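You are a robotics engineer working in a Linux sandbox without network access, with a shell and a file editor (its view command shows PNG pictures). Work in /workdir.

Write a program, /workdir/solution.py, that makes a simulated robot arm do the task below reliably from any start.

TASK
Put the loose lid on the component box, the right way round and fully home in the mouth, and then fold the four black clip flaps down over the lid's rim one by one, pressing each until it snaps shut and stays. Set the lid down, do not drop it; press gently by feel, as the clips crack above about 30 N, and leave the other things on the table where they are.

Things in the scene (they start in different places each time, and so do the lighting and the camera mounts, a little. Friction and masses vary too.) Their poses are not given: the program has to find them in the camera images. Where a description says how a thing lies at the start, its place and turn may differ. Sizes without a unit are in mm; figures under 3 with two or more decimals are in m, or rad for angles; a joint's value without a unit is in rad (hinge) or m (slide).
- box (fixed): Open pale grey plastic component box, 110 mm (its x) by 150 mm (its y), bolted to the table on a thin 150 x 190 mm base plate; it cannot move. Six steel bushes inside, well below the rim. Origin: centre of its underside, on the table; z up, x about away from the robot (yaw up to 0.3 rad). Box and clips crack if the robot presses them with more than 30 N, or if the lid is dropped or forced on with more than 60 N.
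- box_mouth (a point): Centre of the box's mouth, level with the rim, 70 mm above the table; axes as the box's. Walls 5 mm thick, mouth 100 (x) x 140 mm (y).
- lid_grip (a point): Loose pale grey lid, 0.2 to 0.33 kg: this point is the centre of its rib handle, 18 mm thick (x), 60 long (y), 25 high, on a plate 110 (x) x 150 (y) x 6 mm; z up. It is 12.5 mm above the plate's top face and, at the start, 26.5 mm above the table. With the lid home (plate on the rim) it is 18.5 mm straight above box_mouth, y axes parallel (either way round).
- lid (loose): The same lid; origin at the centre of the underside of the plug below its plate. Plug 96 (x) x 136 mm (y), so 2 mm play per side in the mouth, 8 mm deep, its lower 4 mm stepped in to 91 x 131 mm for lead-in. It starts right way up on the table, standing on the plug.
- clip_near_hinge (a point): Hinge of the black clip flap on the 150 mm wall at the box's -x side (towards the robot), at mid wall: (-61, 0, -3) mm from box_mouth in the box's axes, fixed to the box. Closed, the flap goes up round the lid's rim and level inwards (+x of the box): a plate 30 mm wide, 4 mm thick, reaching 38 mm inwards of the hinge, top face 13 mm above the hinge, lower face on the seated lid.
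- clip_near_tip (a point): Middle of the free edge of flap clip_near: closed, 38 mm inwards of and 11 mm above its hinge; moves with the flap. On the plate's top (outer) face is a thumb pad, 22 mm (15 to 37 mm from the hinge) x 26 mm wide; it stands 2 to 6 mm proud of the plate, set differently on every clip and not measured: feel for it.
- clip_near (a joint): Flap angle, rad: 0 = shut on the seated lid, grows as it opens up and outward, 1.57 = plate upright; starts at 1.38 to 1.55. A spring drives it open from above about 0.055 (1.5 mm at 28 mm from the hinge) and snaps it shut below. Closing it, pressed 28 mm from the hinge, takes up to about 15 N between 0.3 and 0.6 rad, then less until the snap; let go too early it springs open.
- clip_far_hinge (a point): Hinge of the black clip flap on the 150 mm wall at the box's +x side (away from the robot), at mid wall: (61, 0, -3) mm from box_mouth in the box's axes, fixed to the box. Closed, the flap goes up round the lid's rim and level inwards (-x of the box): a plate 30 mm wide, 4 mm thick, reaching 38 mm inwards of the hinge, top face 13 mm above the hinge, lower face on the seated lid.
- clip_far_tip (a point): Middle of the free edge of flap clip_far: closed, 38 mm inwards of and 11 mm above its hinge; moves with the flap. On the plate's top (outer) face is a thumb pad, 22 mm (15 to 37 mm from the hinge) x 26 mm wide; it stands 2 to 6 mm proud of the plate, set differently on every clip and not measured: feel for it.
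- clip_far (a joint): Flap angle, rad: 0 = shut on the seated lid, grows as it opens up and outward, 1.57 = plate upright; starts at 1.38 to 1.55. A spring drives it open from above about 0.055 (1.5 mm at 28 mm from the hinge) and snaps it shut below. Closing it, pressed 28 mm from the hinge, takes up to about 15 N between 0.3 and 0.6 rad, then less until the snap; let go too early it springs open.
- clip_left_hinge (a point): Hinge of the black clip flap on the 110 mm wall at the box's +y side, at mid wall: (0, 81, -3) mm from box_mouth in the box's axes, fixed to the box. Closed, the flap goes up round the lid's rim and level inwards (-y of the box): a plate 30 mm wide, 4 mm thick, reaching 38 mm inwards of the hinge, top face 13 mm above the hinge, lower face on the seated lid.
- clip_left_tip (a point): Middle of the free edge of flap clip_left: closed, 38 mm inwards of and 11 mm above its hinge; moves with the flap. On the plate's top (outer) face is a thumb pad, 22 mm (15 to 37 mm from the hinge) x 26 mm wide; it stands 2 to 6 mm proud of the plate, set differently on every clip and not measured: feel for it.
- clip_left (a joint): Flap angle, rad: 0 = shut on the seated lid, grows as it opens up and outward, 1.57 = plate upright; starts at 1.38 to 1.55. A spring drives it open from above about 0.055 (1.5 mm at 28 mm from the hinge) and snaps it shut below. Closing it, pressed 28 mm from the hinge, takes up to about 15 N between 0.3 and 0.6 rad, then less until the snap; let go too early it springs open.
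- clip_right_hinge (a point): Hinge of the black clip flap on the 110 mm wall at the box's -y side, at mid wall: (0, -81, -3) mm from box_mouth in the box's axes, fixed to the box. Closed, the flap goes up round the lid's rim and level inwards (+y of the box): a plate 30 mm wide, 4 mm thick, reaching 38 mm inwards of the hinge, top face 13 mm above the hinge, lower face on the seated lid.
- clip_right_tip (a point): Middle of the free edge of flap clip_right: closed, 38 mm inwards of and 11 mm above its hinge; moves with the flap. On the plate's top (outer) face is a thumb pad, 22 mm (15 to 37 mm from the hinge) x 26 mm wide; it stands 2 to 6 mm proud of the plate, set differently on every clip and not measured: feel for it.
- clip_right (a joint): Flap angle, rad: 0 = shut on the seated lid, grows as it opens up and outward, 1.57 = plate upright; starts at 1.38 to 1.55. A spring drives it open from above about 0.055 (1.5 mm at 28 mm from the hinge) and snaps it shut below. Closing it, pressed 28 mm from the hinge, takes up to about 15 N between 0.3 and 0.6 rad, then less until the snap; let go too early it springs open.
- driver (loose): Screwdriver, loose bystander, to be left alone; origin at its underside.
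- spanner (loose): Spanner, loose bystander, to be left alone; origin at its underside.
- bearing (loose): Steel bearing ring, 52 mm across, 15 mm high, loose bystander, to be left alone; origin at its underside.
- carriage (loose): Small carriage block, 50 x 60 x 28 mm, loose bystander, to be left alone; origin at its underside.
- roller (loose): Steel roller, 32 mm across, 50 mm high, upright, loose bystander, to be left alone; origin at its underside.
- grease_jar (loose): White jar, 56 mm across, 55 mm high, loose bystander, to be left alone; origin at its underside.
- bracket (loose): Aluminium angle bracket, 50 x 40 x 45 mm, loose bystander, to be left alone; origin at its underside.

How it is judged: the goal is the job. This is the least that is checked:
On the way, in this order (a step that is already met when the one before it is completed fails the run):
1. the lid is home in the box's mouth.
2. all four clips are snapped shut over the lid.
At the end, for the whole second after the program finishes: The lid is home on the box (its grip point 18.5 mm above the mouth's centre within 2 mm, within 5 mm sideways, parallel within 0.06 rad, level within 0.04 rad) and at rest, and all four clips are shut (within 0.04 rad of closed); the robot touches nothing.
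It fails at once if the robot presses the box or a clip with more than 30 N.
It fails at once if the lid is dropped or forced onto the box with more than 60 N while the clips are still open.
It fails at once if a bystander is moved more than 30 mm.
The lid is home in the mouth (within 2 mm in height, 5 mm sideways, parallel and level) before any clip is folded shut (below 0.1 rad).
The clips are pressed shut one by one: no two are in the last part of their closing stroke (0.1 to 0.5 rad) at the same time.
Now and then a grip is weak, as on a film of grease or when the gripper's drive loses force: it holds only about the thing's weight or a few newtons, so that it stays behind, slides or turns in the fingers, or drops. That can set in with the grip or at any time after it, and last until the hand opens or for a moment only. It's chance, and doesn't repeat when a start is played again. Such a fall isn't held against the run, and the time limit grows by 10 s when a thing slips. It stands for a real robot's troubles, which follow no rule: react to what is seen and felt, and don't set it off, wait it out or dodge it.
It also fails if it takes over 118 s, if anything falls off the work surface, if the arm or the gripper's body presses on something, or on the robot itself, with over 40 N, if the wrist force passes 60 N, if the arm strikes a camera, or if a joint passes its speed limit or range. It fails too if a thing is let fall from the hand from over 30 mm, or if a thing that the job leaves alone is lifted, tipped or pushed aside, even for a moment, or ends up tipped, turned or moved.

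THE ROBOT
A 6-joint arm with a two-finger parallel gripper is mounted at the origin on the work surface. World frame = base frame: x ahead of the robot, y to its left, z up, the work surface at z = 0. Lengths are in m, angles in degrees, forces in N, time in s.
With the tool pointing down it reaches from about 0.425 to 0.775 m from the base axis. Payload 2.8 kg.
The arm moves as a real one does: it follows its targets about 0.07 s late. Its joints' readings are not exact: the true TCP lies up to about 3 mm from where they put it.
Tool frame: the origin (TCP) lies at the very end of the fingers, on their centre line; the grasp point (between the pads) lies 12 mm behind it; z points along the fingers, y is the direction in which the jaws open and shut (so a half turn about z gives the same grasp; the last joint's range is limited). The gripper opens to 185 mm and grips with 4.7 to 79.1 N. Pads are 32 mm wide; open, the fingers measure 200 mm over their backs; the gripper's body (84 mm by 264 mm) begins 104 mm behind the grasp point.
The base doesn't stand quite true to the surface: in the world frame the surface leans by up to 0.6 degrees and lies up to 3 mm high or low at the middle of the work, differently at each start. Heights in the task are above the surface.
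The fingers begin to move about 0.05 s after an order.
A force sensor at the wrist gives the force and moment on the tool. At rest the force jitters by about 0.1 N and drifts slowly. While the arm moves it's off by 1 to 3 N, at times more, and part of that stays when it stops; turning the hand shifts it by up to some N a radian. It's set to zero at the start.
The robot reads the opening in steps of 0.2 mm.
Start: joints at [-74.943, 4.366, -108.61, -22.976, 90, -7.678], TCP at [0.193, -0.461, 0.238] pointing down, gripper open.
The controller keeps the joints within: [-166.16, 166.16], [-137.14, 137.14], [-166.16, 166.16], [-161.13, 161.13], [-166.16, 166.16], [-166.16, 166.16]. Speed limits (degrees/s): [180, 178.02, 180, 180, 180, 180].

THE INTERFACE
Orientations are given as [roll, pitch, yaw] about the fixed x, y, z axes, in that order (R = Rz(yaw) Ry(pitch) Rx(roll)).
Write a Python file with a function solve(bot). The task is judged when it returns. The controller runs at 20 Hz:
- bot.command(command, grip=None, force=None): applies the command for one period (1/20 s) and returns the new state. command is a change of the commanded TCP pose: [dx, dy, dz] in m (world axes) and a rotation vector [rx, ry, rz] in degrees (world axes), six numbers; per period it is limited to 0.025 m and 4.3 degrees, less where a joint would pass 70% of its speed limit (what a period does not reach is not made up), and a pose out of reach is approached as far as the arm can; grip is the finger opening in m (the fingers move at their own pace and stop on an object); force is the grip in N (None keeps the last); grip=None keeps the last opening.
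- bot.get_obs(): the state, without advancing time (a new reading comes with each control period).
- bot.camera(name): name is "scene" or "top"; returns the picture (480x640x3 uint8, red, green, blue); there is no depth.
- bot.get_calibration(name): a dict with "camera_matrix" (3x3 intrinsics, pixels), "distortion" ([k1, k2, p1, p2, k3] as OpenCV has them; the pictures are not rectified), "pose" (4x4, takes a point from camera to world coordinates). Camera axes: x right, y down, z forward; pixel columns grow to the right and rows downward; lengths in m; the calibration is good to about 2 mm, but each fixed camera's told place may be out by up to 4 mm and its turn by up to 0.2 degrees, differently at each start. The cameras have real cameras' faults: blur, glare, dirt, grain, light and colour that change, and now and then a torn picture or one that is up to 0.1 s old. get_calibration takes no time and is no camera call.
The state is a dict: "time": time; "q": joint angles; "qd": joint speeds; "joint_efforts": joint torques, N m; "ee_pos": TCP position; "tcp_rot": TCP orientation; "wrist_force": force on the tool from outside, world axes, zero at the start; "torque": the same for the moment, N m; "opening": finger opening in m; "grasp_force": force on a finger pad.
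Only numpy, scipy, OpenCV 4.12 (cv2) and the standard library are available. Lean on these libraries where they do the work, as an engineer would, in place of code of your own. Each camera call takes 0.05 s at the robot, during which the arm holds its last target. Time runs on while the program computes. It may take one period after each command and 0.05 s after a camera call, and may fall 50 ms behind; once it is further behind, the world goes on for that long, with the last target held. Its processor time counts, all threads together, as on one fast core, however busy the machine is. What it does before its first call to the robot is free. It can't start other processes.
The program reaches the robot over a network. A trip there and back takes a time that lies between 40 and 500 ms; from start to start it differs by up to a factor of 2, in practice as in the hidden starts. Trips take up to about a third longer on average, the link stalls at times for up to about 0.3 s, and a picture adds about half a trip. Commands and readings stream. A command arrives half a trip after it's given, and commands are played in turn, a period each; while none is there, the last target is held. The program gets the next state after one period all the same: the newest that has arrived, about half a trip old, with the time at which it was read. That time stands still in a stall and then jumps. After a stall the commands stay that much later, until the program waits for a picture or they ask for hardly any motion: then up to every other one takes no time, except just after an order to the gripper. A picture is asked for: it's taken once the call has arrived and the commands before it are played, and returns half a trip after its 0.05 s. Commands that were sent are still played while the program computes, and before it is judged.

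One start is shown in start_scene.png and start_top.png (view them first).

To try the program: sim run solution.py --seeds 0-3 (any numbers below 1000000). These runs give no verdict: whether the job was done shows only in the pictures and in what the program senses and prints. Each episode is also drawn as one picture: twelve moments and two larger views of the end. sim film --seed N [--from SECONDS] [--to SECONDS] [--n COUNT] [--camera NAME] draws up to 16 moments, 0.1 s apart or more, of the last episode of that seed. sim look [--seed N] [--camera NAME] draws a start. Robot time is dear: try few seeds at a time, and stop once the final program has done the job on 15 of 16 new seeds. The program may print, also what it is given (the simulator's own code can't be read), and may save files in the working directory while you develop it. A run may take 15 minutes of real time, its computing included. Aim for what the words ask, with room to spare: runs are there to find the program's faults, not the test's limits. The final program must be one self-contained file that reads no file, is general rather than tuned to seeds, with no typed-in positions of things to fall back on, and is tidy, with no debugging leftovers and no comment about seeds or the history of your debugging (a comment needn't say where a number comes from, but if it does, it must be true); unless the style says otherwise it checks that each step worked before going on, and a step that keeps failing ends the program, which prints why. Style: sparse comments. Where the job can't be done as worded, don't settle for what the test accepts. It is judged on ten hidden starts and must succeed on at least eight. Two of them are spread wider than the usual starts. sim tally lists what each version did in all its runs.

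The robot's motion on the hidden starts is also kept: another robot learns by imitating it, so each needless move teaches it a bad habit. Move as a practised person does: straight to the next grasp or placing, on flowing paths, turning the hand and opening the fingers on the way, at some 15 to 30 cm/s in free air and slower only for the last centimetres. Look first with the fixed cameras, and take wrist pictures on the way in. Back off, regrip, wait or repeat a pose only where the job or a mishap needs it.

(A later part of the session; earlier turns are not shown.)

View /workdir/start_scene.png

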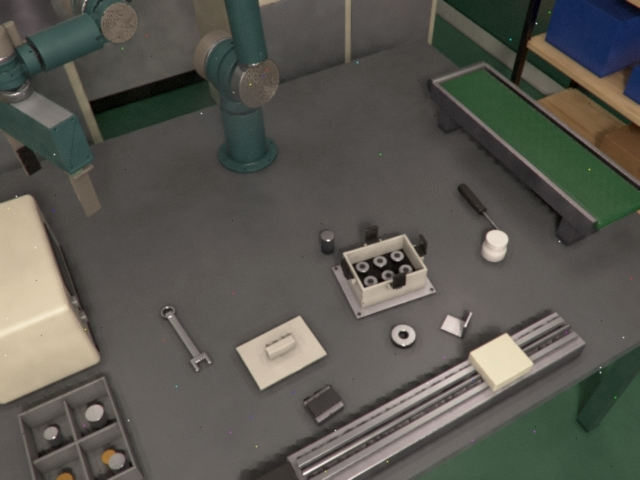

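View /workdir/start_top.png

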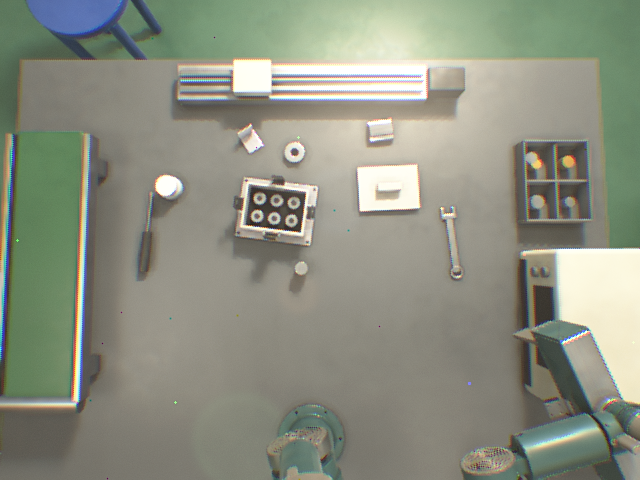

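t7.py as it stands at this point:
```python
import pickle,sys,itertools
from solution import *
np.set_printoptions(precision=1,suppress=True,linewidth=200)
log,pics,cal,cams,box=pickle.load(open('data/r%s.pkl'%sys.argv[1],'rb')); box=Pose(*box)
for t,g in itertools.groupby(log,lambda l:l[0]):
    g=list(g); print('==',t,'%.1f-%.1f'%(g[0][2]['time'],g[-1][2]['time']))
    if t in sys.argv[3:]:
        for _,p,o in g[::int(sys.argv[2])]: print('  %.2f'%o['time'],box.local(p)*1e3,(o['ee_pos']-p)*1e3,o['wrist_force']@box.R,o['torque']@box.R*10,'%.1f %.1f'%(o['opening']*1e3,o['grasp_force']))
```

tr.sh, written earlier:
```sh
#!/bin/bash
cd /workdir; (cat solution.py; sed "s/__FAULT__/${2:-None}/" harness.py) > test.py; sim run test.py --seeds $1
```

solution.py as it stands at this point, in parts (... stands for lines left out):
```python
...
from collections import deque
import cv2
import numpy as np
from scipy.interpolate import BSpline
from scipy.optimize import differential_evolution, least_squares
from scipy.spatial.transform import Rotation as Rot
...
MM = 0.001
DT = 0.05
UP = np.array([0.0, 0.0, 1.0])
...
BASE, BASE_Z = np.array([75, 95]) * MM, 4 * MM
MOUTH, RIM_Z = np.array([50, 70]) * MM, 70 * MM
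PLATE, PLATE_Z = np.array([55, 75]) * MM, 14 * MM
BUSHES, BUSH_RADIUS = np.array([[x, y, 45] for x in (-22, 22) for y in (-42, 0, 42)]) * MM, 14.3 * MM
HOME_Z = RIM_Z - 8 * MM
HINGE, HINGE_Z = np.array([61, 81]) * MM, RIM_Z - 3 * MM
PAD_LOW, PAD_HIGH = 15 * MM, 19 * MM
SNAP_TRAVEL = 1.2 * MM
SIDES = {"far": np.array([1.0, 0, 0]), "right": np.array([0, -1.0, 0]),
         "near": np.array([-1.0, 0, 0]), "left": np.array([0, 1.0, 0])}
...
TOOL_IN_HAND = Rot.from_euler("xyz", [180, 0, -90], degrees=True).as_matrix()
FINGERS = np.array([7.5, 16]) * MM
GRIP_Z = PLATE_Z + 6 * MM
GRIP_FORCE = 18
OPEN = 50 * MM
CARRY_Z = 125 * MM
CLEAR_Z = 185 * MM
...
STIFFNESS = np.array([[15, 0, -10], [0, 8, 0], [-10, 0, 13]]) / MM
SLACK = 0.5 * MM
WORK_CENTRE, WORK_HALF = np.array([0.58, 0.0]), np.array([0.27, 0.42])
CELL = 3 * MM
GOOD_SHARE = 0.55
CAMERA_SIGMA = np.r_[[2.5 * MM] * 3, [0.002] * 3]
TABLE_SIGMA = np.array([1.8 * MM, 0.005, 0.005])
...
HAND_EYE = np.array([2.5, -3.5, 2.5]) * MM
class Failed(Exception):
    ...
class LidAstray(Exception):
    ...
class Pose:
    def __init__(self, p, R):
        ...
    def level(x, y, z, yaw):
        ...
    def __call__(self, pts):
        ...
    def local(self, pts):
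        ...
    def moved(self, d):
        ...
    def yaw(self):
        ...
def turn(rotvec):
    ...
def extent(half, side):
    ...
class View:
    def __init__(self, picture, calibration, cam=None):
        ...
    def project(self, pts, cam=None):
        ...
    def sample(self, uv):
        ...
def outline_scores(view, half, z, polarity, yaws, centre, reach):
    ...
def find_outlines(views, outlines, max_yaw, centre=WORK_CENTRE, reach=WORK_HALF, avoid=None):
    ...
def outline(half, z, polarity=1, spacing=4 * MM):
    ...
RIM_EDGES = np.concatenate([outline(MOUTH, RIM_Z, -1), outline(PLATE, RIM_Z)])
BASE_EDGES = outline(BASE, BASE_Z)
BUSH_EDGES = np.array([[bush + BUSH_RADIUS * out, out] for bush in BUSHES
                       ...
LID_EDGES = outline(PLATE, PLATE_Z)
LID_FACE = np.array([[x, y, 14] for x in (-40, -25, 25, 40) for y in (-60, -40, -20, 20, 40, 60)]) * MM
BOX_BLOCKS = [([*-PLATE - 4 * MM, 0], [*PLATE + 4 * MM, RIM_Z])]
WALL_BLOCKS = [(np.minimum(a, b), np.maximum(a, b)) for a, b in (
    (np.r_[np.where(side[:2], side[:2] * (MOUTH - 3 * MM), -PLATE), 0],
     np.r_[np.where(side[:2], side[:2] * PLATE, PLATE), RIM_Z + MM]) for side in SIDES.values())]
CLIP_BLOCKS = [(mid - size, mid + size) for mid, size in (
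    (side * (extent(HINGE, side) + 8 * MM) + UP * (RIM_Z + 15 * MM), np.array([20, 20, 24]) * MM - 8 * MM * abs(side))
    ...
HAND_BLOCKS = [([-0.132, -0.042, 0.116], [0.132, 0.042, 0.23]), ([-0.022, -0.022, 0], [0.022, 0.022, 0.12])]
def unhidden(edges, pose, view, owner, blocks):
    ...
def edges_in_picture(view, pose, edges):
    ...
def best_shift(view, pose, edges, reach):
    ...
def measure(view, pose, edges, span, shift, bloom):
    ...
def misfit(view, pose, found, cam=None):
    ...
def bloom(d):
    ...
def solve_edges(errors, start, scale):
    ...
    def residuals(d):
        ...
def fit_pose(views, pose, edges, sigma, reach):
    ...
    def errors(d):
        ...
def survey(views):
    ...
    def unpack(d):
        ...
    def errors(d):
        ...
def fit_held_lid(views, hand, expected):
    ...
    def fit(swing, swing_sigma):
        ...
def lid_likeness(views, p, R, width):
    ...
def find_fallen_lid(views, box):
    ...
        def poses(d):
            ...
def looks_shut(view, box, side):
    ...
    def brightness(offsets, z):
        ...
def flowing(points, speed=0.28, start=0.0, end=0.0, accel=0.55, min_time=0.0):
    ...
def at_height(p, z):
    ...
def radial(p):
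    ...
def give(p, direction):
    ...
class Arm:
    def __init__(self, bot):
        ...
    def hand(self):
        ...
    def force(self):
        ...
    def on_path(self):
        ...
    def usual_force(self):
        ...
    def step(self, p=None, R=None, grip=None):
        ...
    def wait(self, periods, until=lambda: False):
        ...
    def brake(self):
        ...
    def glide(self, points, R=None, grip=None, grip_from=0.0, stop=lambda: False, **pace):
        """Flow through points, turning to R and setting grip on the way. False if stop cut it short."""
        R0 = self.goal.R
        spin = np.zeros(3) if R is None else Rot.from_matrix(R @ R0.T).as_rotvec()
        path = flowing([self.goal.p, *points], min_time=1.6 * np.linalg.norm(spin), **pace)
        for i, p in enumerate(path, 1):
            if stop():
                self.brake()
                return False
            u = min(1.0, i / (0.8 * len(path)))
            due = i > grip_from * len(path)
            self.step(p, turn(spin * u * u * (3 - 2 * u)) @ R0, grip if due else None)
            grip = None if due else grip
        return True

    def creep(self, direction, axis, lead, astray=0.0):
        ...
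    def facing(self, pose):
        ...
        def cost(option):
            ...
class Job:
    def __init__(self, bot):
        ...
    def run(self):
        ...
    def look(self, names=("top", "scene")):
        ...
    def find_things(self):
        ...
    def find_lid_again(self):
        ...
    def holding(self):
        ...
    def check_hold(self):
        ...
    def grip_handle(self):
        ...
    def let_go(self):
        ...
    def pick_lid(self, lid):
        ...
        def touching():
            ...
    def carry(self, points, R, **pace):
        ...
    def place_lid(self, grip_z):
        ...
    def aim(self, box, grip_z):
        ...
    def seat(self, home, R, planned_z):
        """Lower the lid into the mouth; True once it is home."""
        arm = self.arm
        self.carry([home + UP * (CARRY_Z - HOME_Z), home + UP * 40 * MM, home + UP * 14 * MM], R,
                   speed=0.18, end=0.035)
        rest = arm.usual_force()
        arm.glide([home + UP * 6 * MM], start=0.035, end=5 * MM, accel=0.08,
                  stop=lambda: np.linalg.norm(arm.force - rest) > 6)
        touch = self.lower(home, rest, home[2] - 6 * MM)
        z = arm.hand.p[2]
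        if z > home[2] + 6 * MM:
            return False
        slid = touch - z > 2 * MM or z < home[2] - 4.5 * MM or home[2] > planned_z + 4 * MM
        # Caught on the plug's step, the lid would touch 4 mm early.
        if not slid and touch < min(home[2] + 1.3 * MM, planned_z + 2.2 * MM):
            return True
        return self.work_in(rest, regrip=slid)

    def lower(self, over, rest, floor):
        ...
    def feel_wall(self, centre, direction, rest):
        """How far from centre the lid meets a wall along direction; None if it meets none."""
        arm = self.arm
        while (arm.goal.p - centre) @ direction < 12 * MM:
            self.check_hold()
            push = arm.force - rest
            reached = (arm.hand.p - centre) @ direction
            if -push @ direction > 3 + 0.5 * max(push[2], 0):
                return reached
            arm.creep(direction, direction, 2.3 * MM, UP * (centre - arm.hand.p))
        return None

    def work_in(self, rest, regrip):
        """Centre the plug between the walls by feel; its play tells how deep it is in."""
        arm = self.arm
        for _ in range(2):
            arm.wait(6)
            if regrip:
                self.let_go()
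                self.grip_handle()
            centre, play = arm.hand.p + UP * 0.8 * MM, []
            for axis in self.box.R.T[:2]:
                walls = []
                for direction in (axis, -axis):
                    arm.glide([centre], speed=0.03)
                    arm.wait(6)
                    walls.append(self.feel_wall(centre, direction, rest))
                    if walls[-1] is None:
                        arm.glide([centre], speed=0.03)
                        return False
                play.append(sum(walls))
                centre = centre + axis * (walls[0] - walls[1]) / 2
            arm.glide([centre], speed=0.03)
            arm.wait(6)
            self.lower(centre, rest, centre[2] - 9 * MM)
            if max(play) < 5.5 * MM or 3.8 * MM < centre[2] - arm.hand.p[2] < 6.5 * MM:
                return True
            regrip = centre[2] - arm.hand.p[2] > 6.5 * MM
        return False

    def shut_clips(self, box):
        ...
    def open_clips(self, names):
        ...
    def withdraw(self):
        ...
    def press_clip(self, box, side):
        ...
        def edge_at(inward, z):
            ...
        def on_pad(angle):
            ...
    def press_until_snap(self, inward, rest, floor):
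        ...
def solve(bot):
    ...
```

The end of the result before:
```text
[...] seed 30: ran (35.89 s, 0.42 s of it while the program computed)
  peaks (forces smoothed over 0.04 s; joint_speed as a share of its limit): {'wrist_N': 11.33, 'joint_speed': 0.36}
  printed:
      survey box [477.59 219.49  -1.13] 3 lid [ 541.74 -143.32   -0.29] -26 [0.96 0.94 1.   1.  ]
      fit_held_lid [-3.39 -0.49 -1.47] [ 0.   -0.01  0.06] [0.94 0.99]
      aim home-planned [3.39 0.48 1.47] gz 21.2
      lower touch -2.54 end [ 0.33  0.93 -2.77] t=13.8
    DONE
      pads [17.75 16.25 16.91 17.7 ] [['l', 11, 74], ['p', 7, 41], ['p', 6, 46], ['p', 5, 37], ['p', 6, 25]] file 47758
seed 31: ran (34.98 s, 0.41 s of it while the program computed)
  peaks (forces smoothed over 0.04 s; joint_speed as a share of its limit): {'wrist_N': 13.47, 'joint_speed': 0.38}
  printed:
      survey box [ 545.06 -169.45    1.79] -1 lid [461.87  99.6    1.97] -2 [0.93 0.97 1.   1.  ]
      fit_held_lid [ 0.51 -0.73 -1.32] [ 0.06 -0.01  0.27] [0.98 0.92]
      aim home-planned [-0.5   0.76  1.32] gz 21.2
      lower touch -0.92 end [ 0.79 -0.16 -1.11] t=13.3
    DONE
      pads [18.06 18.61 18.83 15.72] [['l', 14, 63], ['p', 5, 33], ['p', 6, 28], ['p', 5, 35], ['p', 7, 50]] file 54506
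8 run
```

```bash
cd /workdir; sed -i 's/home + UP \* 6 \* MM\], start/home + UP * 5 * MM], start/; s/if z > home\[2\] + 6 \* MM/if z > home[2] + 5.5 * MM/' solution.py; ./tr.sh 32-35 "('aim',[(-3.2,0,0),(0,-3.4,0),(0,3.4,0),(3,3,0)])" | grep -v drawn;  ./tr.sh 36-38 "('drop',[.6,.27,.23])"
```

```text
seed 32: ran (49.2 s, 0.49 s of it while the program computed)
  peaks (forces smoothed over 0.04 s; joint_speed as a share of its limit): {'wrist_N': 15.21, 'joint_speed': 0.28}
  printed:
      survey box [524.69 -41.55   2.25] -6 lid [510.19 267.67   1.66] 16 [0.89 0.99 1.   1.  ]
      fit_held_lid [-2.92 -1.64  0.57] [ 0.15 -0.02  0.26] [0.67 0.99]
      aim home-planned [ 2.94  1.68 -0.58] gz 21.2
    inject aim [0.  3.4 0. ]
      lower touch 4.36 end [ 0.42 -0.31  2.76] t=11.8
      feel_wall 1.9
      feel_wall 2.3
      feel_wall 0.2
      feel_wall 6.3
      lower touch -0.85 end [-0.18  0.49 -2.99] t=21.2
      feel_wall 1.5
      feel_wall 2.4
      feel_wall 1.1
      feel_wall 2.9
      lower touch -0.53 end [ 0.35  0.35 -0.8 ] t=29.5
      work_in True t=29.5
    DONE
      pads [18.08 16.25 17.87 16.64] [['l', 9, 28], ['l', 12, 43], ['l', 10, 34], ['p', 4, 28], ['p', 6, 28], ['p', 6, 26], ['p', 5, 27]] file 52469
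seed 33: ran (54.98 s, 0.6 s of it while the program computed)
  peaks (forces smoothed over 0.04 s; joint_speed as a share of its limit): {'wrist_N': 48.39, 'joint_speed': 0.35}
  printed:
      survey box [ 632.69 -121.35    1.07] -9 lid [530.16  85.33   1.17] -10 [0.93 0.94 1.   1.  ]
      fit_held_lid [-0.46 -0.16 -1.86] [0.   0.   0.17] [0.99 0.87]
      aim home-planned [0.46 0.16 1.86] gz 21.2
    inject aim [ 0.  -3.4  0. ]
      lower touch 2.24 end [0.62 0.03 1.68] t=11.5
      feel_wall 3.5
      feel_wall 2.9
      feel_wall 6.0
      feel_wall 0.5
      lower touch -1.99 end [-0.06 -0.86 -3.48] t=26.6
      feel_wall 0.3
      feel_wall 3.5
      feel_wall 3.4
      feel_wall 0.6
      lower touch -0.47 end [ 0.25  0.32 -0.79] t=34.8
      work_in True t=34.8
    DONE
      pads [15.36 18.23 16.03 16.88] [['l', 3, 33], ['l', 9, 53], ['l', 8, 29], ['p', 5, 39], ['p', 5, 15], ['p', 5, 31], ['p', 8, 25]] file 63269
seed 34: ran (41.59 s, 0.6 s of it while the program computed)
  peaks (forces smoothed over 0.04 s; joint_speed as a share of its limit): {'wrist_N': 30.25, 'joint_speed': 0.35}
  printed:
      survey box [561.2  108.53   0.46] -5 lid [ 459.32 -216.4    -0.83] -4 [0.85 0.99 1.   1.  ]
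      fit_held_lid [ 0.43  1.12 -1.33] [-0.04  0.02  0.14] [1.   0.97]
      aim home-planned [-0.44 -1.13  1.33] gz 21.1
    inject aim [-3.2  0.   0. ]
      lower touch 1.92 end [ 0.84 -0.55  1.6 ] t=10.6
      feel_wall 7.1
      feel_wall 2.4
      feel_wall 5.4
      feel_wall 3.7
      lower touch -3.94 end [ 0.19  0.38 -4.67] t=21.5
      work_in True t=21.5
    DONE
      pads [14.75 17.66 16.05 15.44] [['l', 7, 31], ['l', 8, 44], ['p', 5, 40], ['p', 6, 17], ['p', 5, 26], ['p', 8, 29]] file 56120
seed 35: ran (43.43 s, 0.53 s of it while the program computed)
  peaks (forces smoothed over 0.04 s; joint_speed as a share of its limit): {'wrist_N': 14.1, 'joint_speed': 0.34}
  printed:
      survey box [ 585.28 -207.44    1.43] 15 lid [443.47 224.82   2.1 ] 21 [0.89 1.   1.   1.  ]
      fit_held_lid [-0.65 -0.63  0.11] [ 0.03 -0.    0.08] [0.8  0.98]
      aim home-planned [ 0.65  0.64 -0.11] gz 21.2
    inject aim [3 3 0]
      lower touch 2.94 end [0.85 0.13 2.67] t=12.8
      feel_wall 0.3
      feel_wall 8.6
      feel_wall 1.4
      feel_wall 7.5
      lower touch -4.62 end [ 0.29 -1.22 -4.71] t=24.3
      work_in True t=24.3
    DONE
      pads [15.15 17.   18.72 18.17] [['l', 14, 34], ['l', 9, 54], ['p', 5, 43], ['p', 5, 20], ['p', 4, 14], ['p', 4, 17]] file 58527
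4 run
seed 36: ran (47.53 s, 1.07 s of it while the program computed)
  peaks (forces smoothed over 0.04 s; joint_speed as a share of its limit): {'wrist_N': 9.96, 'joint_speed': 0.29}
  printed:
      survey box [566.93 251.03   1.17] -3 lid [642.56 -69.56   0.74] 16 [0.95 1.   1.   1.  ]
    inject drop 0.27
    the lid slipped out of the fingers; looking for the lid
      find_fallen_lid [  30.59 -187.59   -0.97] [-0.28  0.72 -3.  ] 0.96 t=9.7
      fit_held_lid [ 0.48  1.17 -2.46] [-0.04  0.03  0.  ] [1. 1.]
      aim home-planned [-0.49 -1.19  2.46] gz 21.1
      lower touch 0.02 end [ 0.87 -0.29 -0.31] t=19.4
      feel_wall 2.4
      feel_wall 1.4
      feel_wall 1.3
      feel_wall 2.6
      lower touch -0.04 end [ 0.54 -1.68 -0.8 ] t=27.4
      work_in True t=27.4
    DONE
      pads [17.97 17.25 18.55 18.12] [['l', 8, 40], ['l', 10, 22], ['p', 5, 36], ['p', 5, 28], ['p', 4, 26], ['p', 5, 26]] file 56692
seed 37: ran (45.46 s, 1.27 s of it while the program computed)
  peaks (forces smoothed over 0.04 s; joint_speed as a share of its limit): {'wrist_N': 10.14, 'joint_speed': 0.67}
  printed:
      survey box [ 495.78 -233.83    2.69] 7 lid [468.23 221.61  -1.01] -20 [0.9 1.  1.  1. ]
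    inject drop 0.23
    the lid slipped out of the fingers; looking for the lid
      find_fallen_lid [ -7.29 147.12  40.69] [-38.55   0.01  11.27] 0.86 t=11.9
      fit_held_lid [2.82 3.11 0.65] [ 0.13 -0.02  0.2 ] [0.87 1.  ]
      aim home-planned [-2.83 -3.05 -0.64] gz 20.6
      lower touch -0.52 end [ 0.92 -0.42 -0.77] t=24.6
    DONE
      pads [18.19 16.61 19.16 16.07] [['l', 10, 51], ['p', 6, 34], ['p', 6, 35], ['p', 4, 21], ['p', 5, 40]] file 49577
seed 38: ran (39.89 s, 0.97 s of it while the program computed)
  peaks (forces smoothed over 0.04 s; joint_speed as a share of its limit): {'wrist_N': 8.45, 'joint_speed': 0.33}
  printed:
      survey box [505.52 152.73  -0.55] 5 lid [ 507.04 -131.56    0.21] 8 [0.94 0.91 1.   1.  ]
    inject drop 0.6
    the lid slipped out of the fingers; looking for the lid
      find_fallen_lid [ -10.84 -278.27   -0.36] [-0.38  0.28  0.17] 0.95 t=8.5
      fit_held_lid [-0.86  0.34 -0.25] [-0.    0.01  0.05] [1. 1.]
      aim home-planned [ 0.86 -0.34  0.25] gz 21.1
      lower touch -1.54 end [ 0.81  0.73 -1.97] t=18.8
    DONE
      pads [18.19 18.65 16.72 17.24] [['l', 9, 58], ['p', 5, 31], ['p', 7, 43], ['p', 5, 39], ['p', 6, 22]] file 50551
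seed 36 drawn, picture: /workdir/pics/film_57_36.png
seed 37 drawn, picture: /workdir/pics/film_57_37.png
seed 38 drawn, picture: /workdir/pics/film_57_38.png
3 run
```

```bash
cd /workdir; python3 t7.py 63269 7 feel_wall work_in grip_handle | awk '$1=="==" || ($1>11 && $1<24)' | head -70; python3 t7.py 56120 6 feel_wall work_in | head -24; python3 - <<'E'
import pickle,numpy as np
np.set_printoptions(precision=0,suppress=True)
log=pickle.load(open('data/r49577.pkl','rb'))[0]
for t,p,o in log:
    if np.abs(o['qd']).max()>75: print(t,round(o['time'],2),p*1e3,o['q'],o['qd'])
E
```

View /workdir/pics/film_57_37.png

```text
== pick_lid 1.2-5.0
== grip_handle 5.0-5.6
== carry 5.6-7.4
== aim 7.4-7.6
== carry 8.3-9.4
== seat 9.4-9.8
== lower 9.9-11.5
== work_in 11.5-12.2
  11.53 [ 0.2 -2.9 86.5] [ 0.8 -0.4  0.1] [-0.   1.5  2.2] [-0.2  0.5 -0.2] 18.0 18.0
  11.83 [ 0.9 -3.1 87. ] [-0.1  0.  -0.9] [0.9 0.5 2.5] [-2.4 -2.7  0.6] 18.0 18.0
== feel_wall 12.2-13.4
  12.24 [ 1.2 -3.1 87.1] [-2.   0.5 -1.8] [ 0.7 -0.   0.3] [-2.8 -2.8  0.3] 18.0 18.0
  12.56 [ 1.9 -3.1 87.8] [-1.4  0.3 -1.1] [ 0.4 -0.  -2.7] [-0.1 -0.3  0.1] 18.0 18.0
  12.92 [ 3.9 -3.1 87.4] [-1.6  0.   1.4] [ 0.1  0.2 -2.8] [0.1 0.1 0. ] 18.0 18.0
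  13.29 [ 5.1 -3.1 86.7] [-0.8 -0.4  3.3] [-0.8  0.1 -2.8] [ 0.1  2.3 -0.1] 18.0 18.0
== work_in 13.5-14.0
  13.46 [ 5.5 -3.1 86.3] [-1.  -0.4  2.7] [-14.6   3.1  11.9] [ 4.5 38.  -2.6] 18.0 18.0
  13.84 [ 0.9 -3.1 87. ] [ 4.2 -1.2  1.8] [-35.5   6.9  29.7] [14.6 90.7 -1.9] 19.3 18.0
== feel_wall 14.0-19.6
  14.03 [ 0.9 -3.1 86.9] [ 3.5 -1.1  1.9] [-8.2  2.4 12.4] [ 3.3 24.4 -2.6] 18.0 18.0
  14.38 [ 0.6 -3.1 86. ] [ 3.2 -0.9  2.9] [2.  0.5 6.7] [-1.6 -3.9  0.4] 18.0 18.0
  14.73 [ 0.2 -3.1 85.1] [ 3.6 -1.   3.7] [-1.3  1.1 11.6] [-0.2  4.3  0.1] 18.0 18.0
  15.03 [-0.1 -3.1 84.2] [ 4.  -1.1  4.4] [-3.   1.2 14.8] [ 0.5  8.9 -0.9] 18.0 18.0
  15.41 [-0.5 -3.1 83.4] [ 4.5 -1.1  5.2] [-3.3  1.4 16.6] [ 0.1  9.4 -0.6] 18.0 18.0
  15.78 [-0.8 -3.1 82.6] [ 4.9 -1.2  6. ] [-4.1  1.3 19.2] [ 0.5 11.5 -1. ] 18.0 18.0
  16.14 [-1.2 -3.1 81.8] [ 5.3 -1.3  6.8] [-6.8  1.7 23.5] [ 1.3 17.7 -0.9] 18.0 18.0
  16.48 [-1.5 -3.1 81. ] [ 5.7 -1.3  7.4] [-10.6   2.2  29.2] [ 3.2 27.4 -1. ] 18.0 18.0
  16.83 [-1.9 -3.1 80.8] [ 4.5 -0.9  5.9] [-3.   1.6 11.8] [ 6.1  5.9 -0.1] 18.0 18.0
  17.16 [-2.2 -3.1 80.9] [ 4.8 -0.9  5.7] [-4.1  1.8 16.3] [ 6.5  8.2 -0.1] 18.0 18.0
  17.53 [-2.6 -3.1 81.1] [ 5.2 -1.   5.5] [-4.2  2.  19. ] [ 6.9  8.3 -0.1] 18.0 18.0
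  17.89 [-2.9 -3.1 81.3] [ 5.5 -1.   5.3] [-4.1  2.4 21.4] [ 7.   8.1 -0.2] 18.0 18.0
  18.23 [-3.3 -3.1 81.4] [ 5.8 -1.   5.2] [ 2.   2.  15.8] [ 6.  -7.4 -0.3] 18.0 18.1
  18.57 [-3.6 -3.1 81.6] [ 5.8 -1.   5. ] [ 4.1  0.3 13.6] [  1.5 -12.4   0.1] 18.0 18.1
  18.93 [-4.  -3.1 82.3] [ 4.2 -0.5  2.7] [ 3.  -0.1  9.8] [-1.  -4.1  0.3] 18.0 18.0
  19.27 [-4.3 -3.1 83.3] [ 3.9 -0.4  1.7] [ 2.1 -0.   5.6] [-1.6 -2.2  0.4] 18.0 18.0
== work_in 19.6-20.2
  19.64 [-4.1 -3.1 84.4] [ 2.1 -0.1  0.8] [7.7 1.4 0.4] [  1.7 -19.5  -4.1] 18.0 18.0
  19.99 [ 1.3 -3.1 87. ] [-3.6  0.7 -1.3] [14.4 -0.2 -1.2] [ -1.1 -38.3  -2.5] 18.0 18.0
== feel_wall 20.2-22.2
  20.23 [ 1.3 -2.8 87. ] [-2.  -0.2  0.1] [ 0.5  0.1 -2.7] [-0.2 -0.3  0.1] 18.0 18.0
  20.57 [ 1.3 -1.3 86.9] [-0.8 -2.2  0.6] [ 0.  0. -3.] [ 1.   0.2 -0.1] 18.0 18.0
  20.94 [ 1.3 -0.9 86.6] [-0.5 -1.9  0.7] [-0.1 -0.1 -3. ] [ 0.  -0.1  0. ] 18.0 18.0
  21.29 [ 1.3  0.8 86.5] [-0.5 -1.7  0.5] [ 0.1  0.  -3.1] [-0.2 -0.1 -0. ] 18.0 18.0
  21.63 [ 1.3  2.4 86.5] [-0.1 -1.7  0.9] [ 0.2  0.1 -2.9] [ 0.  -0.1 -0. ] 18.0 18.0
  21.98 [ 1.3  4.1 86.3] [ 0.3 -1.9  1.3] [ 0.1 -0.  -2.7] [-0.   0.1  0. ] 18.0 18.0
== work_in 22.3-22.9
  22.29 [ 1.3  4.5 86.1] [ 0.4 -1.7  1.6] [-2.  -3.4 -2.3] [-8.5  5.5  0.1] 18.0 18.0
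  22.62 [ 1.3 -3.1 87. ] [1.6 5.9 0.5] [-3.6 -5.7 -0.9] [-13.7   9.6   0.4] 18.0 18.0
== feel_wall 22.9-23.4
  22.94 [ 1.3 -3.4 86.9] [0.8 1.2 0.6] [ 0.2 -0.3 -3.2] [-0.3  0.   0. ] 18.0 18.0
  23.27 [ 1.3 -5.5 86.7] [0.4 1.9 0.5] [ 0.1  1.3 -2.8] [ 3.4 -0.3 -0.4] 18.0 18.0
== work_in 23.4-23.9
  23.43 [ 1.3 -5.2 86.7] [0.3 1.5 0.4] [ 0.3  4.8 -2.2] [12.3 -0.7 -1.4] 18.0 18.0
  23.78 [ 1.3 -0.4 87. ] [-0.5 -3.4  0.1] [ 0.2  7.  -2. ] [18.2 -0.2 -2.3] 18.0 18.0
== lower 23.9-26.6
== work_in 26.6-27.3
== feel_wall 27.3-27.9
== work_in 28.0-28.3
== feel_wall 28.4-29.5
== work_in 29.6-30.0
== feel_wall 30.1-31.7
== work_in 31.8-32.2
== feel_wall 32.3-32.9
== work_in 32.9-33.4
== lower 33.4-34.8
== let_go 34.9-35.2
== press_clip 35.2-37.8
== press_until_snap 37.9-39.8
== press_clip 39.8-42.7
== press_until_snap 42.8-43.5
== pick_lid 1.2-3.9
== grip_handle 4.0-4.6
== carry 4.6-6.7
== aim 6.8-6.9
== carry 7.6-8.5
== seat 8.6-9.0
== lower 9.1-10.6
== work_in 10.6-11.3
  10.60 [-3.9 -0.5 85.6] [ 1.1 -1.2  0.4] [-1.  -0.2  5.3] [-1.6  6.7  0.4] 18.0 18.0
  10.92 [-3.6 -0.7 85.8] [ 1.1 -0.9 -0. ] [-0.1  0.1  6.9] [-0.7  4.9  0.4] 18.0 18.1
  11.22 [-2.4 -1.5 86.6] [-0.6 -0.  -1.3] [1.5 0.2 7.2] [ 0.1 -0.4 -0.1] 18.0 18.1
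== feel_wall 11.4-13.2
  11.37 [-2.1 -1.5 86.7] [-1.  -0.  -1.4] [1.5 0.4 7.4] [ 0.2  0.1 -0.1] 18.0 18.1
  11.67 [-0.9 -1.5 87.3] [-2.3  0.1 -2. ] [-0.4  0.   5.5] [-0.7  4.5 -0.1] 18.0 18.1
  11.97 [-0.5 -1.5 87.8] [-2.1  0.2 -2. ] [ 0.1  0.  -2.5] [-0.3 -0.1  0.1] 18.0 18.0
  12.25 [ 0.7 -1.5 87.9] [-1.9 -0.1 -1.1] [-0.   0.1 -2.6] [-0.1 -0.2 -0. ] 18.0 18.0
  12.57 [ 2.4 -1.5 87.4] [-1.3 -0.3  1.5] [-0.1  0.  -2.3] [-0.1 -0.  -0. ] 18.0 18.0
  12.86 [ 4.2 -1.5 86.1] [-0.7 -0.3  4.2] [ 0.1  0.4 -2. ] [-0.1  0.  -0.2] 18.0 18.0
  13.18 [ 6.  -1.6 85.2] [-1.6 -0.4  1.6] [-1.   0.3 -0.6] [-0.6  0.4  0.1] 18.0 18.0
== work_in 13.2-13.9
  13.25 [ 5.8 -1.6 85.2] [-1.1 -0.1  1.1] [-10.    0.2   6.8] [ 0.5 23.  -3.9] 18.0 18.0
  13.57 [-1.9 -1.5 86.5] [ 6.1 -0.7 -1.3] [-22.9  -1.2  15.2] [-3.3 55.5 -1.9] 18.1 18.0
  13.88 [-2.4 -1.5 86.6] [ 0.7 -1.2 -0.3] [-0.2  1.4 -2.5] [ 2.7  0.1 -0.3] 18.0 17.9
== feel_wall 14.0-14.8
pick_lid 15.03 [457. -47.  95.] [  14.   14. -141.  -68.   51.   85.] [-11.  44. -20. -75.  -4. -18.]
pick_lid 15.07 [459. -52.  89.] [  14.   16. -142.  -72.   51.   84.] [-16.  51. -20. -85.  -1. -22.]
pick_lid 15.1 [460. -56.  84.] [  13.   17. -142.  -75.   51.   83.] [-18.  55. -20. -90.   0. -24.]
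pick_lid 15.15 [461. -60.  80.] [  12.   20. -143.  -79.   51.   82.] [ -21.   64.  -18. -100.    0.  -27.]
pick_lid 15.22 [462. -62.  76.] [  11.   26. -145.  -87.   51.   80.] [-22.  72. -14. -99.   0. -27.]
pick_lid 15.28 [463. -64.  74.] [  10.   29. -145.  -92.   51.   79.] [-21.  69.  -9. -89.   3. -25.]
pick_lid 15.28 [463. -66.  72.] [   9.   30. -145.  -92.   51.   78.] [-20.  68.  -8. -87.   3. -25.]
carry 18.63 [467. -76. 127.] [   1.   40. -144. -105.   58.   71.] [-19. -70.   7.  84.  37.  -2.]
carry 18.68 [467. -76. 133.] [  -0.   37. -144. -100.   60.   71.] [-22. -80.  12. 100.  42.  -3.]
carry 18.73 [467. -77. 138.] [  -1.   33. -143.  -96.   62.   71.] [-24. -86.  18. 112.  45.  -4.]
carry 18.73 [467. -80. 142.] [  -1.   33. -143.  -96.   62.   71.] [-24. -86.  18. 112.  45.  -4.]
carry 18.77 [469. -85. 145.] [  -2.   29. -142.  -90.   64.   70.] [-26. -88.  25. 120.  49.  -5.]
carry 18.82 [470. -92. 148.] [  -4.   24. -141.  -84.   66.   70.] [-28. -83.  30. 119.  50.  -6.]
carry 18.93 [ 472. -101.  149.] [  -7.   17. -138.  -73.   71.   69.] [-29. -56.  36. 103.  51.  -8.]
carry 18.98 [ 475. -111.  150.] [  -8.   15. -136.  -68.   74.   69.] [-30. -43.  35.  93.  51.  -9.]
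carry 19.01 [ 477. -121.  151.] [  -9.   14. -135.  -65.   76.   69.] [-31. -35.  35.  86.  50. -11.]
```

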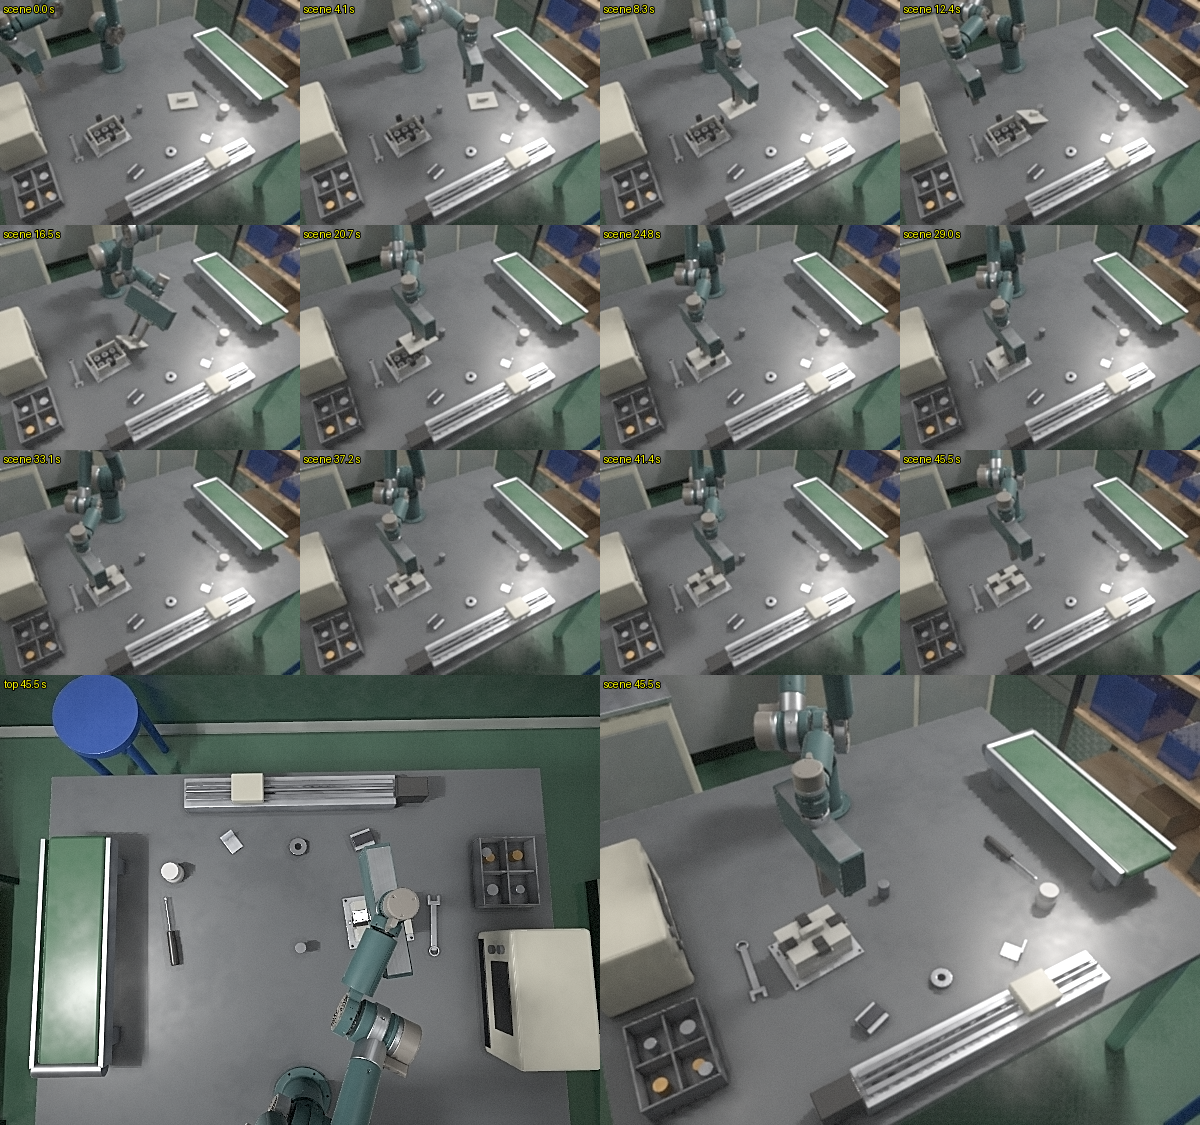

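```bash
cd /workdir; python3 - <<'E'
s=open('solution.py').read()
def rep(a,b):
    global s
    assert a in s,a
    s=s.replace(a,b)
rep('''            if -push @ direction > 3 + 0.5 * max(push[2], 0):
                return reached
            arm.creep(direction, direction, 2.3 * MM, UP * (centre - arm.hand.p))''','''            if -push @ direction > 3 + 0.35 * max(push[2], 0):
                return reached
            arm.creep(direction, direction, 1.8 * MM, UP * MM * (push[2] > 7))''')
rep("arm.hand.p + UP * 0.8 * MM, []","arm.hand.p + UP * 0.5 * MM, []")
rep("3.8 * MM < centre[2] - arm.hand.p[2] < 6.5 * MM","3.6 * MM < centre[2] - arm.hand.p[2] < 6.5 * MM")
rep("min_time=1.6 * np.linalg.norm(spin), **pace)","min_time=np.linalg.norm(spin * [5, 5, 1.6]), **pace)")
rep("home[2] + 1.3 * MM, planned_z + 2.2 * MM","home[2] + 0.9 * MM, planned_z + 2 * MM")
open('solution.py','w').write(s)
E
./tr.sh 32-35 "('aim',[(-3.2,0,0),(0,-3.4,0),(3.2,0,0),(-3,3,0)])" | grep -v -e drawn -e survey -e fit_held
```

```bash
cd /workdir; sed -n 1,110p solution.py; python3 -m pyflakes solution.py 2>&1 | head; awk 'length>120' solution.py
```

```text
seed 32: ran (67.44 s, 1.32 s of it while the program computed)
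  peaks (forces smoothed over 0.04 s; joint_speed as a share of its limit): {'wrist_N': 33.71, 'joint_speed': 0.33}
  printed:
      aim home-planned [ 2.92  1.64 -0.61] gz 21.2
    inject aim [ 0.  -3.4  0. ]
      lower touch 12.94 end [ 1.31 -0.89  9.68] t=10.7
      aim home-planned [3.62 2.22 7.14] gz 21.2
      lower touch 1.44 end [ 0.55  0.21 -0.4 ] t=16.3
      feel_wall 2.2
      feel_wall 1.7
      feel_wall None
      work_in False t=25.0
    the lid slipped out of the fingers; looking for the lid
      find_fallen_lid [-1.9  -2.12 61.85] [ 0.17 -0.47 -0.01] 0.71 t=28.0
      aim home-planned [ 3.34 -0.06  0.89] gz 22.9
      lower touch 1.84 end [ 0.25  0.18 -1.13] t=39.2
      feel_wall 2.8
      feel_wall 1.4
      feel_wall 1.0
      feel_wall 3.1
      lower touch -0.56 end [ 0.67  0.24 -0.59] t=48.1
      work_in True t=48.1
    DONE
      pads [18.35 16.32 17.84 17.19] [['l', 36, 4], ['l', 10, 42], ['l', 9, 43], ['l', 10, 21], ['p', 5, 26], ['p', 6, 31], ['p', 5, 24], ['p', 5, 22]] file 52469
seed 33: ran (52.74 s, 0.5 s of it while the program computed)
  peaks (forces smoothed over 0.04 s; joint_speed as a share of its limit): {'wrist_N': 15.22, 'joint_speed': 0.35}
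  printed:
      aim home-planned [0.57 0.15 1.97] gz 21.2
    inject aim [-3  3  0]
      lower touch 2.05 end [0.65 0.03 1.32] t=11.5
      feel_wall 3.9
      feel_wall 2.6
      feel_wall 0.9
      feel_wall 5.6
      lower touch -2.42 end [ 0.42 -0.06 -3.35] t=23.8
      feel_wall 2.6
      feel_wall 1.4
      feel_wall 1.5
      feel_wall 2.6
      lower touch -0.03 end [ 0.8   0.13 -0.49] t=33.4
      work_in True t=33.4
    DONE
      pads [15.04 18.88 16.31 17.06] [['l', 8, 35], ['l', 10, 43], ['l', 9, 25], ['p', 5, 40], ['p', 5, 13], ['p', 5, 23], ['p', 7, 22]] file 63269
seed 34: ran (42.13 s, 0.47 s of it while the program computed)
  peaks (forces smoothed over 0.04 s; joint_speed as a share of its limit): {'wrist_N': 14.37, 'joint_speed': 0.35}
  printed:
      aim home-planned [-0.39 -1.14  1.33] gz 21.1
    inject aim [-3.2  0.   0. ]
      lower touch 1.84 end [ 0.73 -0.57  1.65] t=10.3
      feel_wall 7.2
      feel_wall 1.6
      feel_wall 5.4
      feel_wall 3.6
      lower touch -3.72 end [ 0.33  0.41 -4.  ] t=21.9
      work_in True t=21.9
    DONE
      pads [14.77 17.66 16.05 15.42] [['l', 6, 29], ['l', 8, 41], ['p', 5, 40], ['p', 7, 17], ['p', 5, 26], ['p', 8, 33]] file 56120
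seed 35: ran (44.29 s, 0.47 s of it while the program computed)
  peaks (forces smoothed over 0.04 s; joint_speed as a share of its limit): {'wrist_N': 12.16, 'joint_speed': 0.34}
  printed:
      aim home-planned [ 0.61  0.71 -0.23] gz 21.2
    inject aim [3.2 0.  0. ]
      lower touch 2.91 end [0.61 0.16 2.59] t=12.7
      feel_wall 0.3
      feel_wall 8.6
      feel_wall 4.3
      feel_wall 4.7
      lower touch -3.87 end [ 0.62 -0.14 -4.01] t=24.8
      work_in True t=24.8
    DONE
      pads [15.64 16.88 18.83 17.83] [['l', 13, 33], ['l', 7, 40], ['p', 5, 40], ['p', 5, 25], ['p', 3, 15], ['p', 4, 21]] file 58527
4 run
```

```text
"""Put the lid on the component box and snap its four clips shut."""
from collections import deque

import cv2
import numpy as np
from scipy.interpolate import BSpline
from scipy.optimize import differential_evolution, least_squares
from scipy.spatial.transform import Rotation as Rot

cv2.setNumThreads(1)

MM = 0.001
DT = 0.05
UP = np.array([0.0, 0.0, 1.0])

# Box and lid, each in its own frame. Rectangles are given as half sizes.
BASE, BASE_Z = np.array([75, 95]) * MM, 4 * MM
MOUTH, RIM_Z = np.array([50, 70]) * MM, 70 * MM
PLATE, PLATE_Z = np.array([55, 75]) * MM, 14 * MM
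BUSHES, BUSH_RADIUS = np.array([[x, y, 45] for x in (-22, 22) for y in (-42, 0, 42)]) * MM, 14.3 * MM
HOME_Z = RIM_Z - 8 * MM
HINGE, HINGE_Z = np.array([61, 81]) * MM, RIM_Z - 3 * MM
PAD_LOW, PAD_HIGH = 15 * MM, 19 * MM
SNAP_TRAVEL = 1.2 * MM
SIDES = {"far": np.array([1.0, 0, 0]), "right": np.array([0, -1.0, 0]),
         "near": np.array([-1.0, 0, 0]), "left": np.array([0, 1.0, 0])}

# The hand's frame is the tool's, turned so that z is up and the jaws shut along x.
TOOL_IN_HAND = Rot.from_euler("xyz", [180, 0, -90], degrees=True).as_matrix()
FINGERS = np.array([7.5, 16]) * MM
GRIP_Z = PLATE_Z + 6 * MM
GRIP_FORCE = 18
OPEN = 50 * MM
CARRY_Z = 125 * MM
CLEAR_Z = 185 * MM
# N/m at the TCP along (radial, tangential, up), and the sag that joint friction leaves.
STIFFNESS = np.array([[15, 0, -10], [0, 8, 0], [-10, 0, 13]]) / MM
SLACK = 0.5 * MM

WORK_CENTRE, WORK_HALF = np.array([0.58, 0.0]), np.array([0.27, 0.42])
CELL = 3 * MM
GOOD_SHARE = 0.55
CAMERA_SIGMA = np.r_[[2.5 * MM] * 3, [0.002] * 3]
TABLE_SIGMA = np.array([1.8 * MM, 0.005, 0.005])
# Hand-eye correction: the mean of where the fingers feel things less where the cameras put them.
HAND_EYE = np.array([2.5, -3.5, 2.5]) * MM


class Failed(Exception):
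    pass


class LidAstray(Exception):
    pass


class Pose:
    def __init__(self, p, R):
        self.p, self.R = np.asarray(p, float), R

    @staticmethod
    def level(x, y, z, yaw):
        return Pose([x, y, z], turn(UP * yaw))

    def __call__(self, pts):
        return np.asarray(pts) @ self.R.T + self.p

    def local(self, pts):
        return (np.asarray(pts) - self.p) @ self.R

    def moved(self, d):
        """Shifted by d[:3] and turned by d[3:], in its own axes."""
        return Pose(self(d[:3]), self.R @ turn(d[3:]))

    @property
    def yaw(self):
        return np.arctan2(self.R[1, 0], self.R[0, 0])


def turn(rotvec):
    return cv2.Rodrigues(np.asarray(rotvec, float))[0]


def extent(half, side):
    return np.abs(side[:2]) @ half


# ---------------------------------------------------------------- seeing

class View:
    def __init__(self, picture, calibration, cam=None):
        grey = cv2.cvtColor(picture, cv2.COLOR_RGB2GRAY).astype(np.float32)
        self.grey = cv2.GaussianBlur(grey, (0, 0), 0.5)
        self.K = np.asarray(calibration["camera_matrix"], float)
        self.distortion = np.asarray(calibration["distortion"], float)
        told = np.asarray(calibration["pose"], float)
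        self.cam = cam or Pose(told[:3, 3], told[:3, :3])

    def project(self, pts, cam=None):
        q = (cam or self.cam).local(pts)
        xy = q[..., :2] / q[..., 2:]
        r2 = xy[..., :1] ** 2 + xy[..., 1:] ** 2
        k1, k2, _, _, k3 = self.distortion
        return xy * (1 + r2 * (k1 + r2 * (k2 + r2 * k3))) * np.diag(self.K)[:2] + self.K[:2, 2]

    def sample(self, uv):
        return cv2.remap(self.grey, uv.astype(np.float32), None, cv2.INTER_LINEAR,
                         borderMode=cv2.BORDER_REPLICATE)
```

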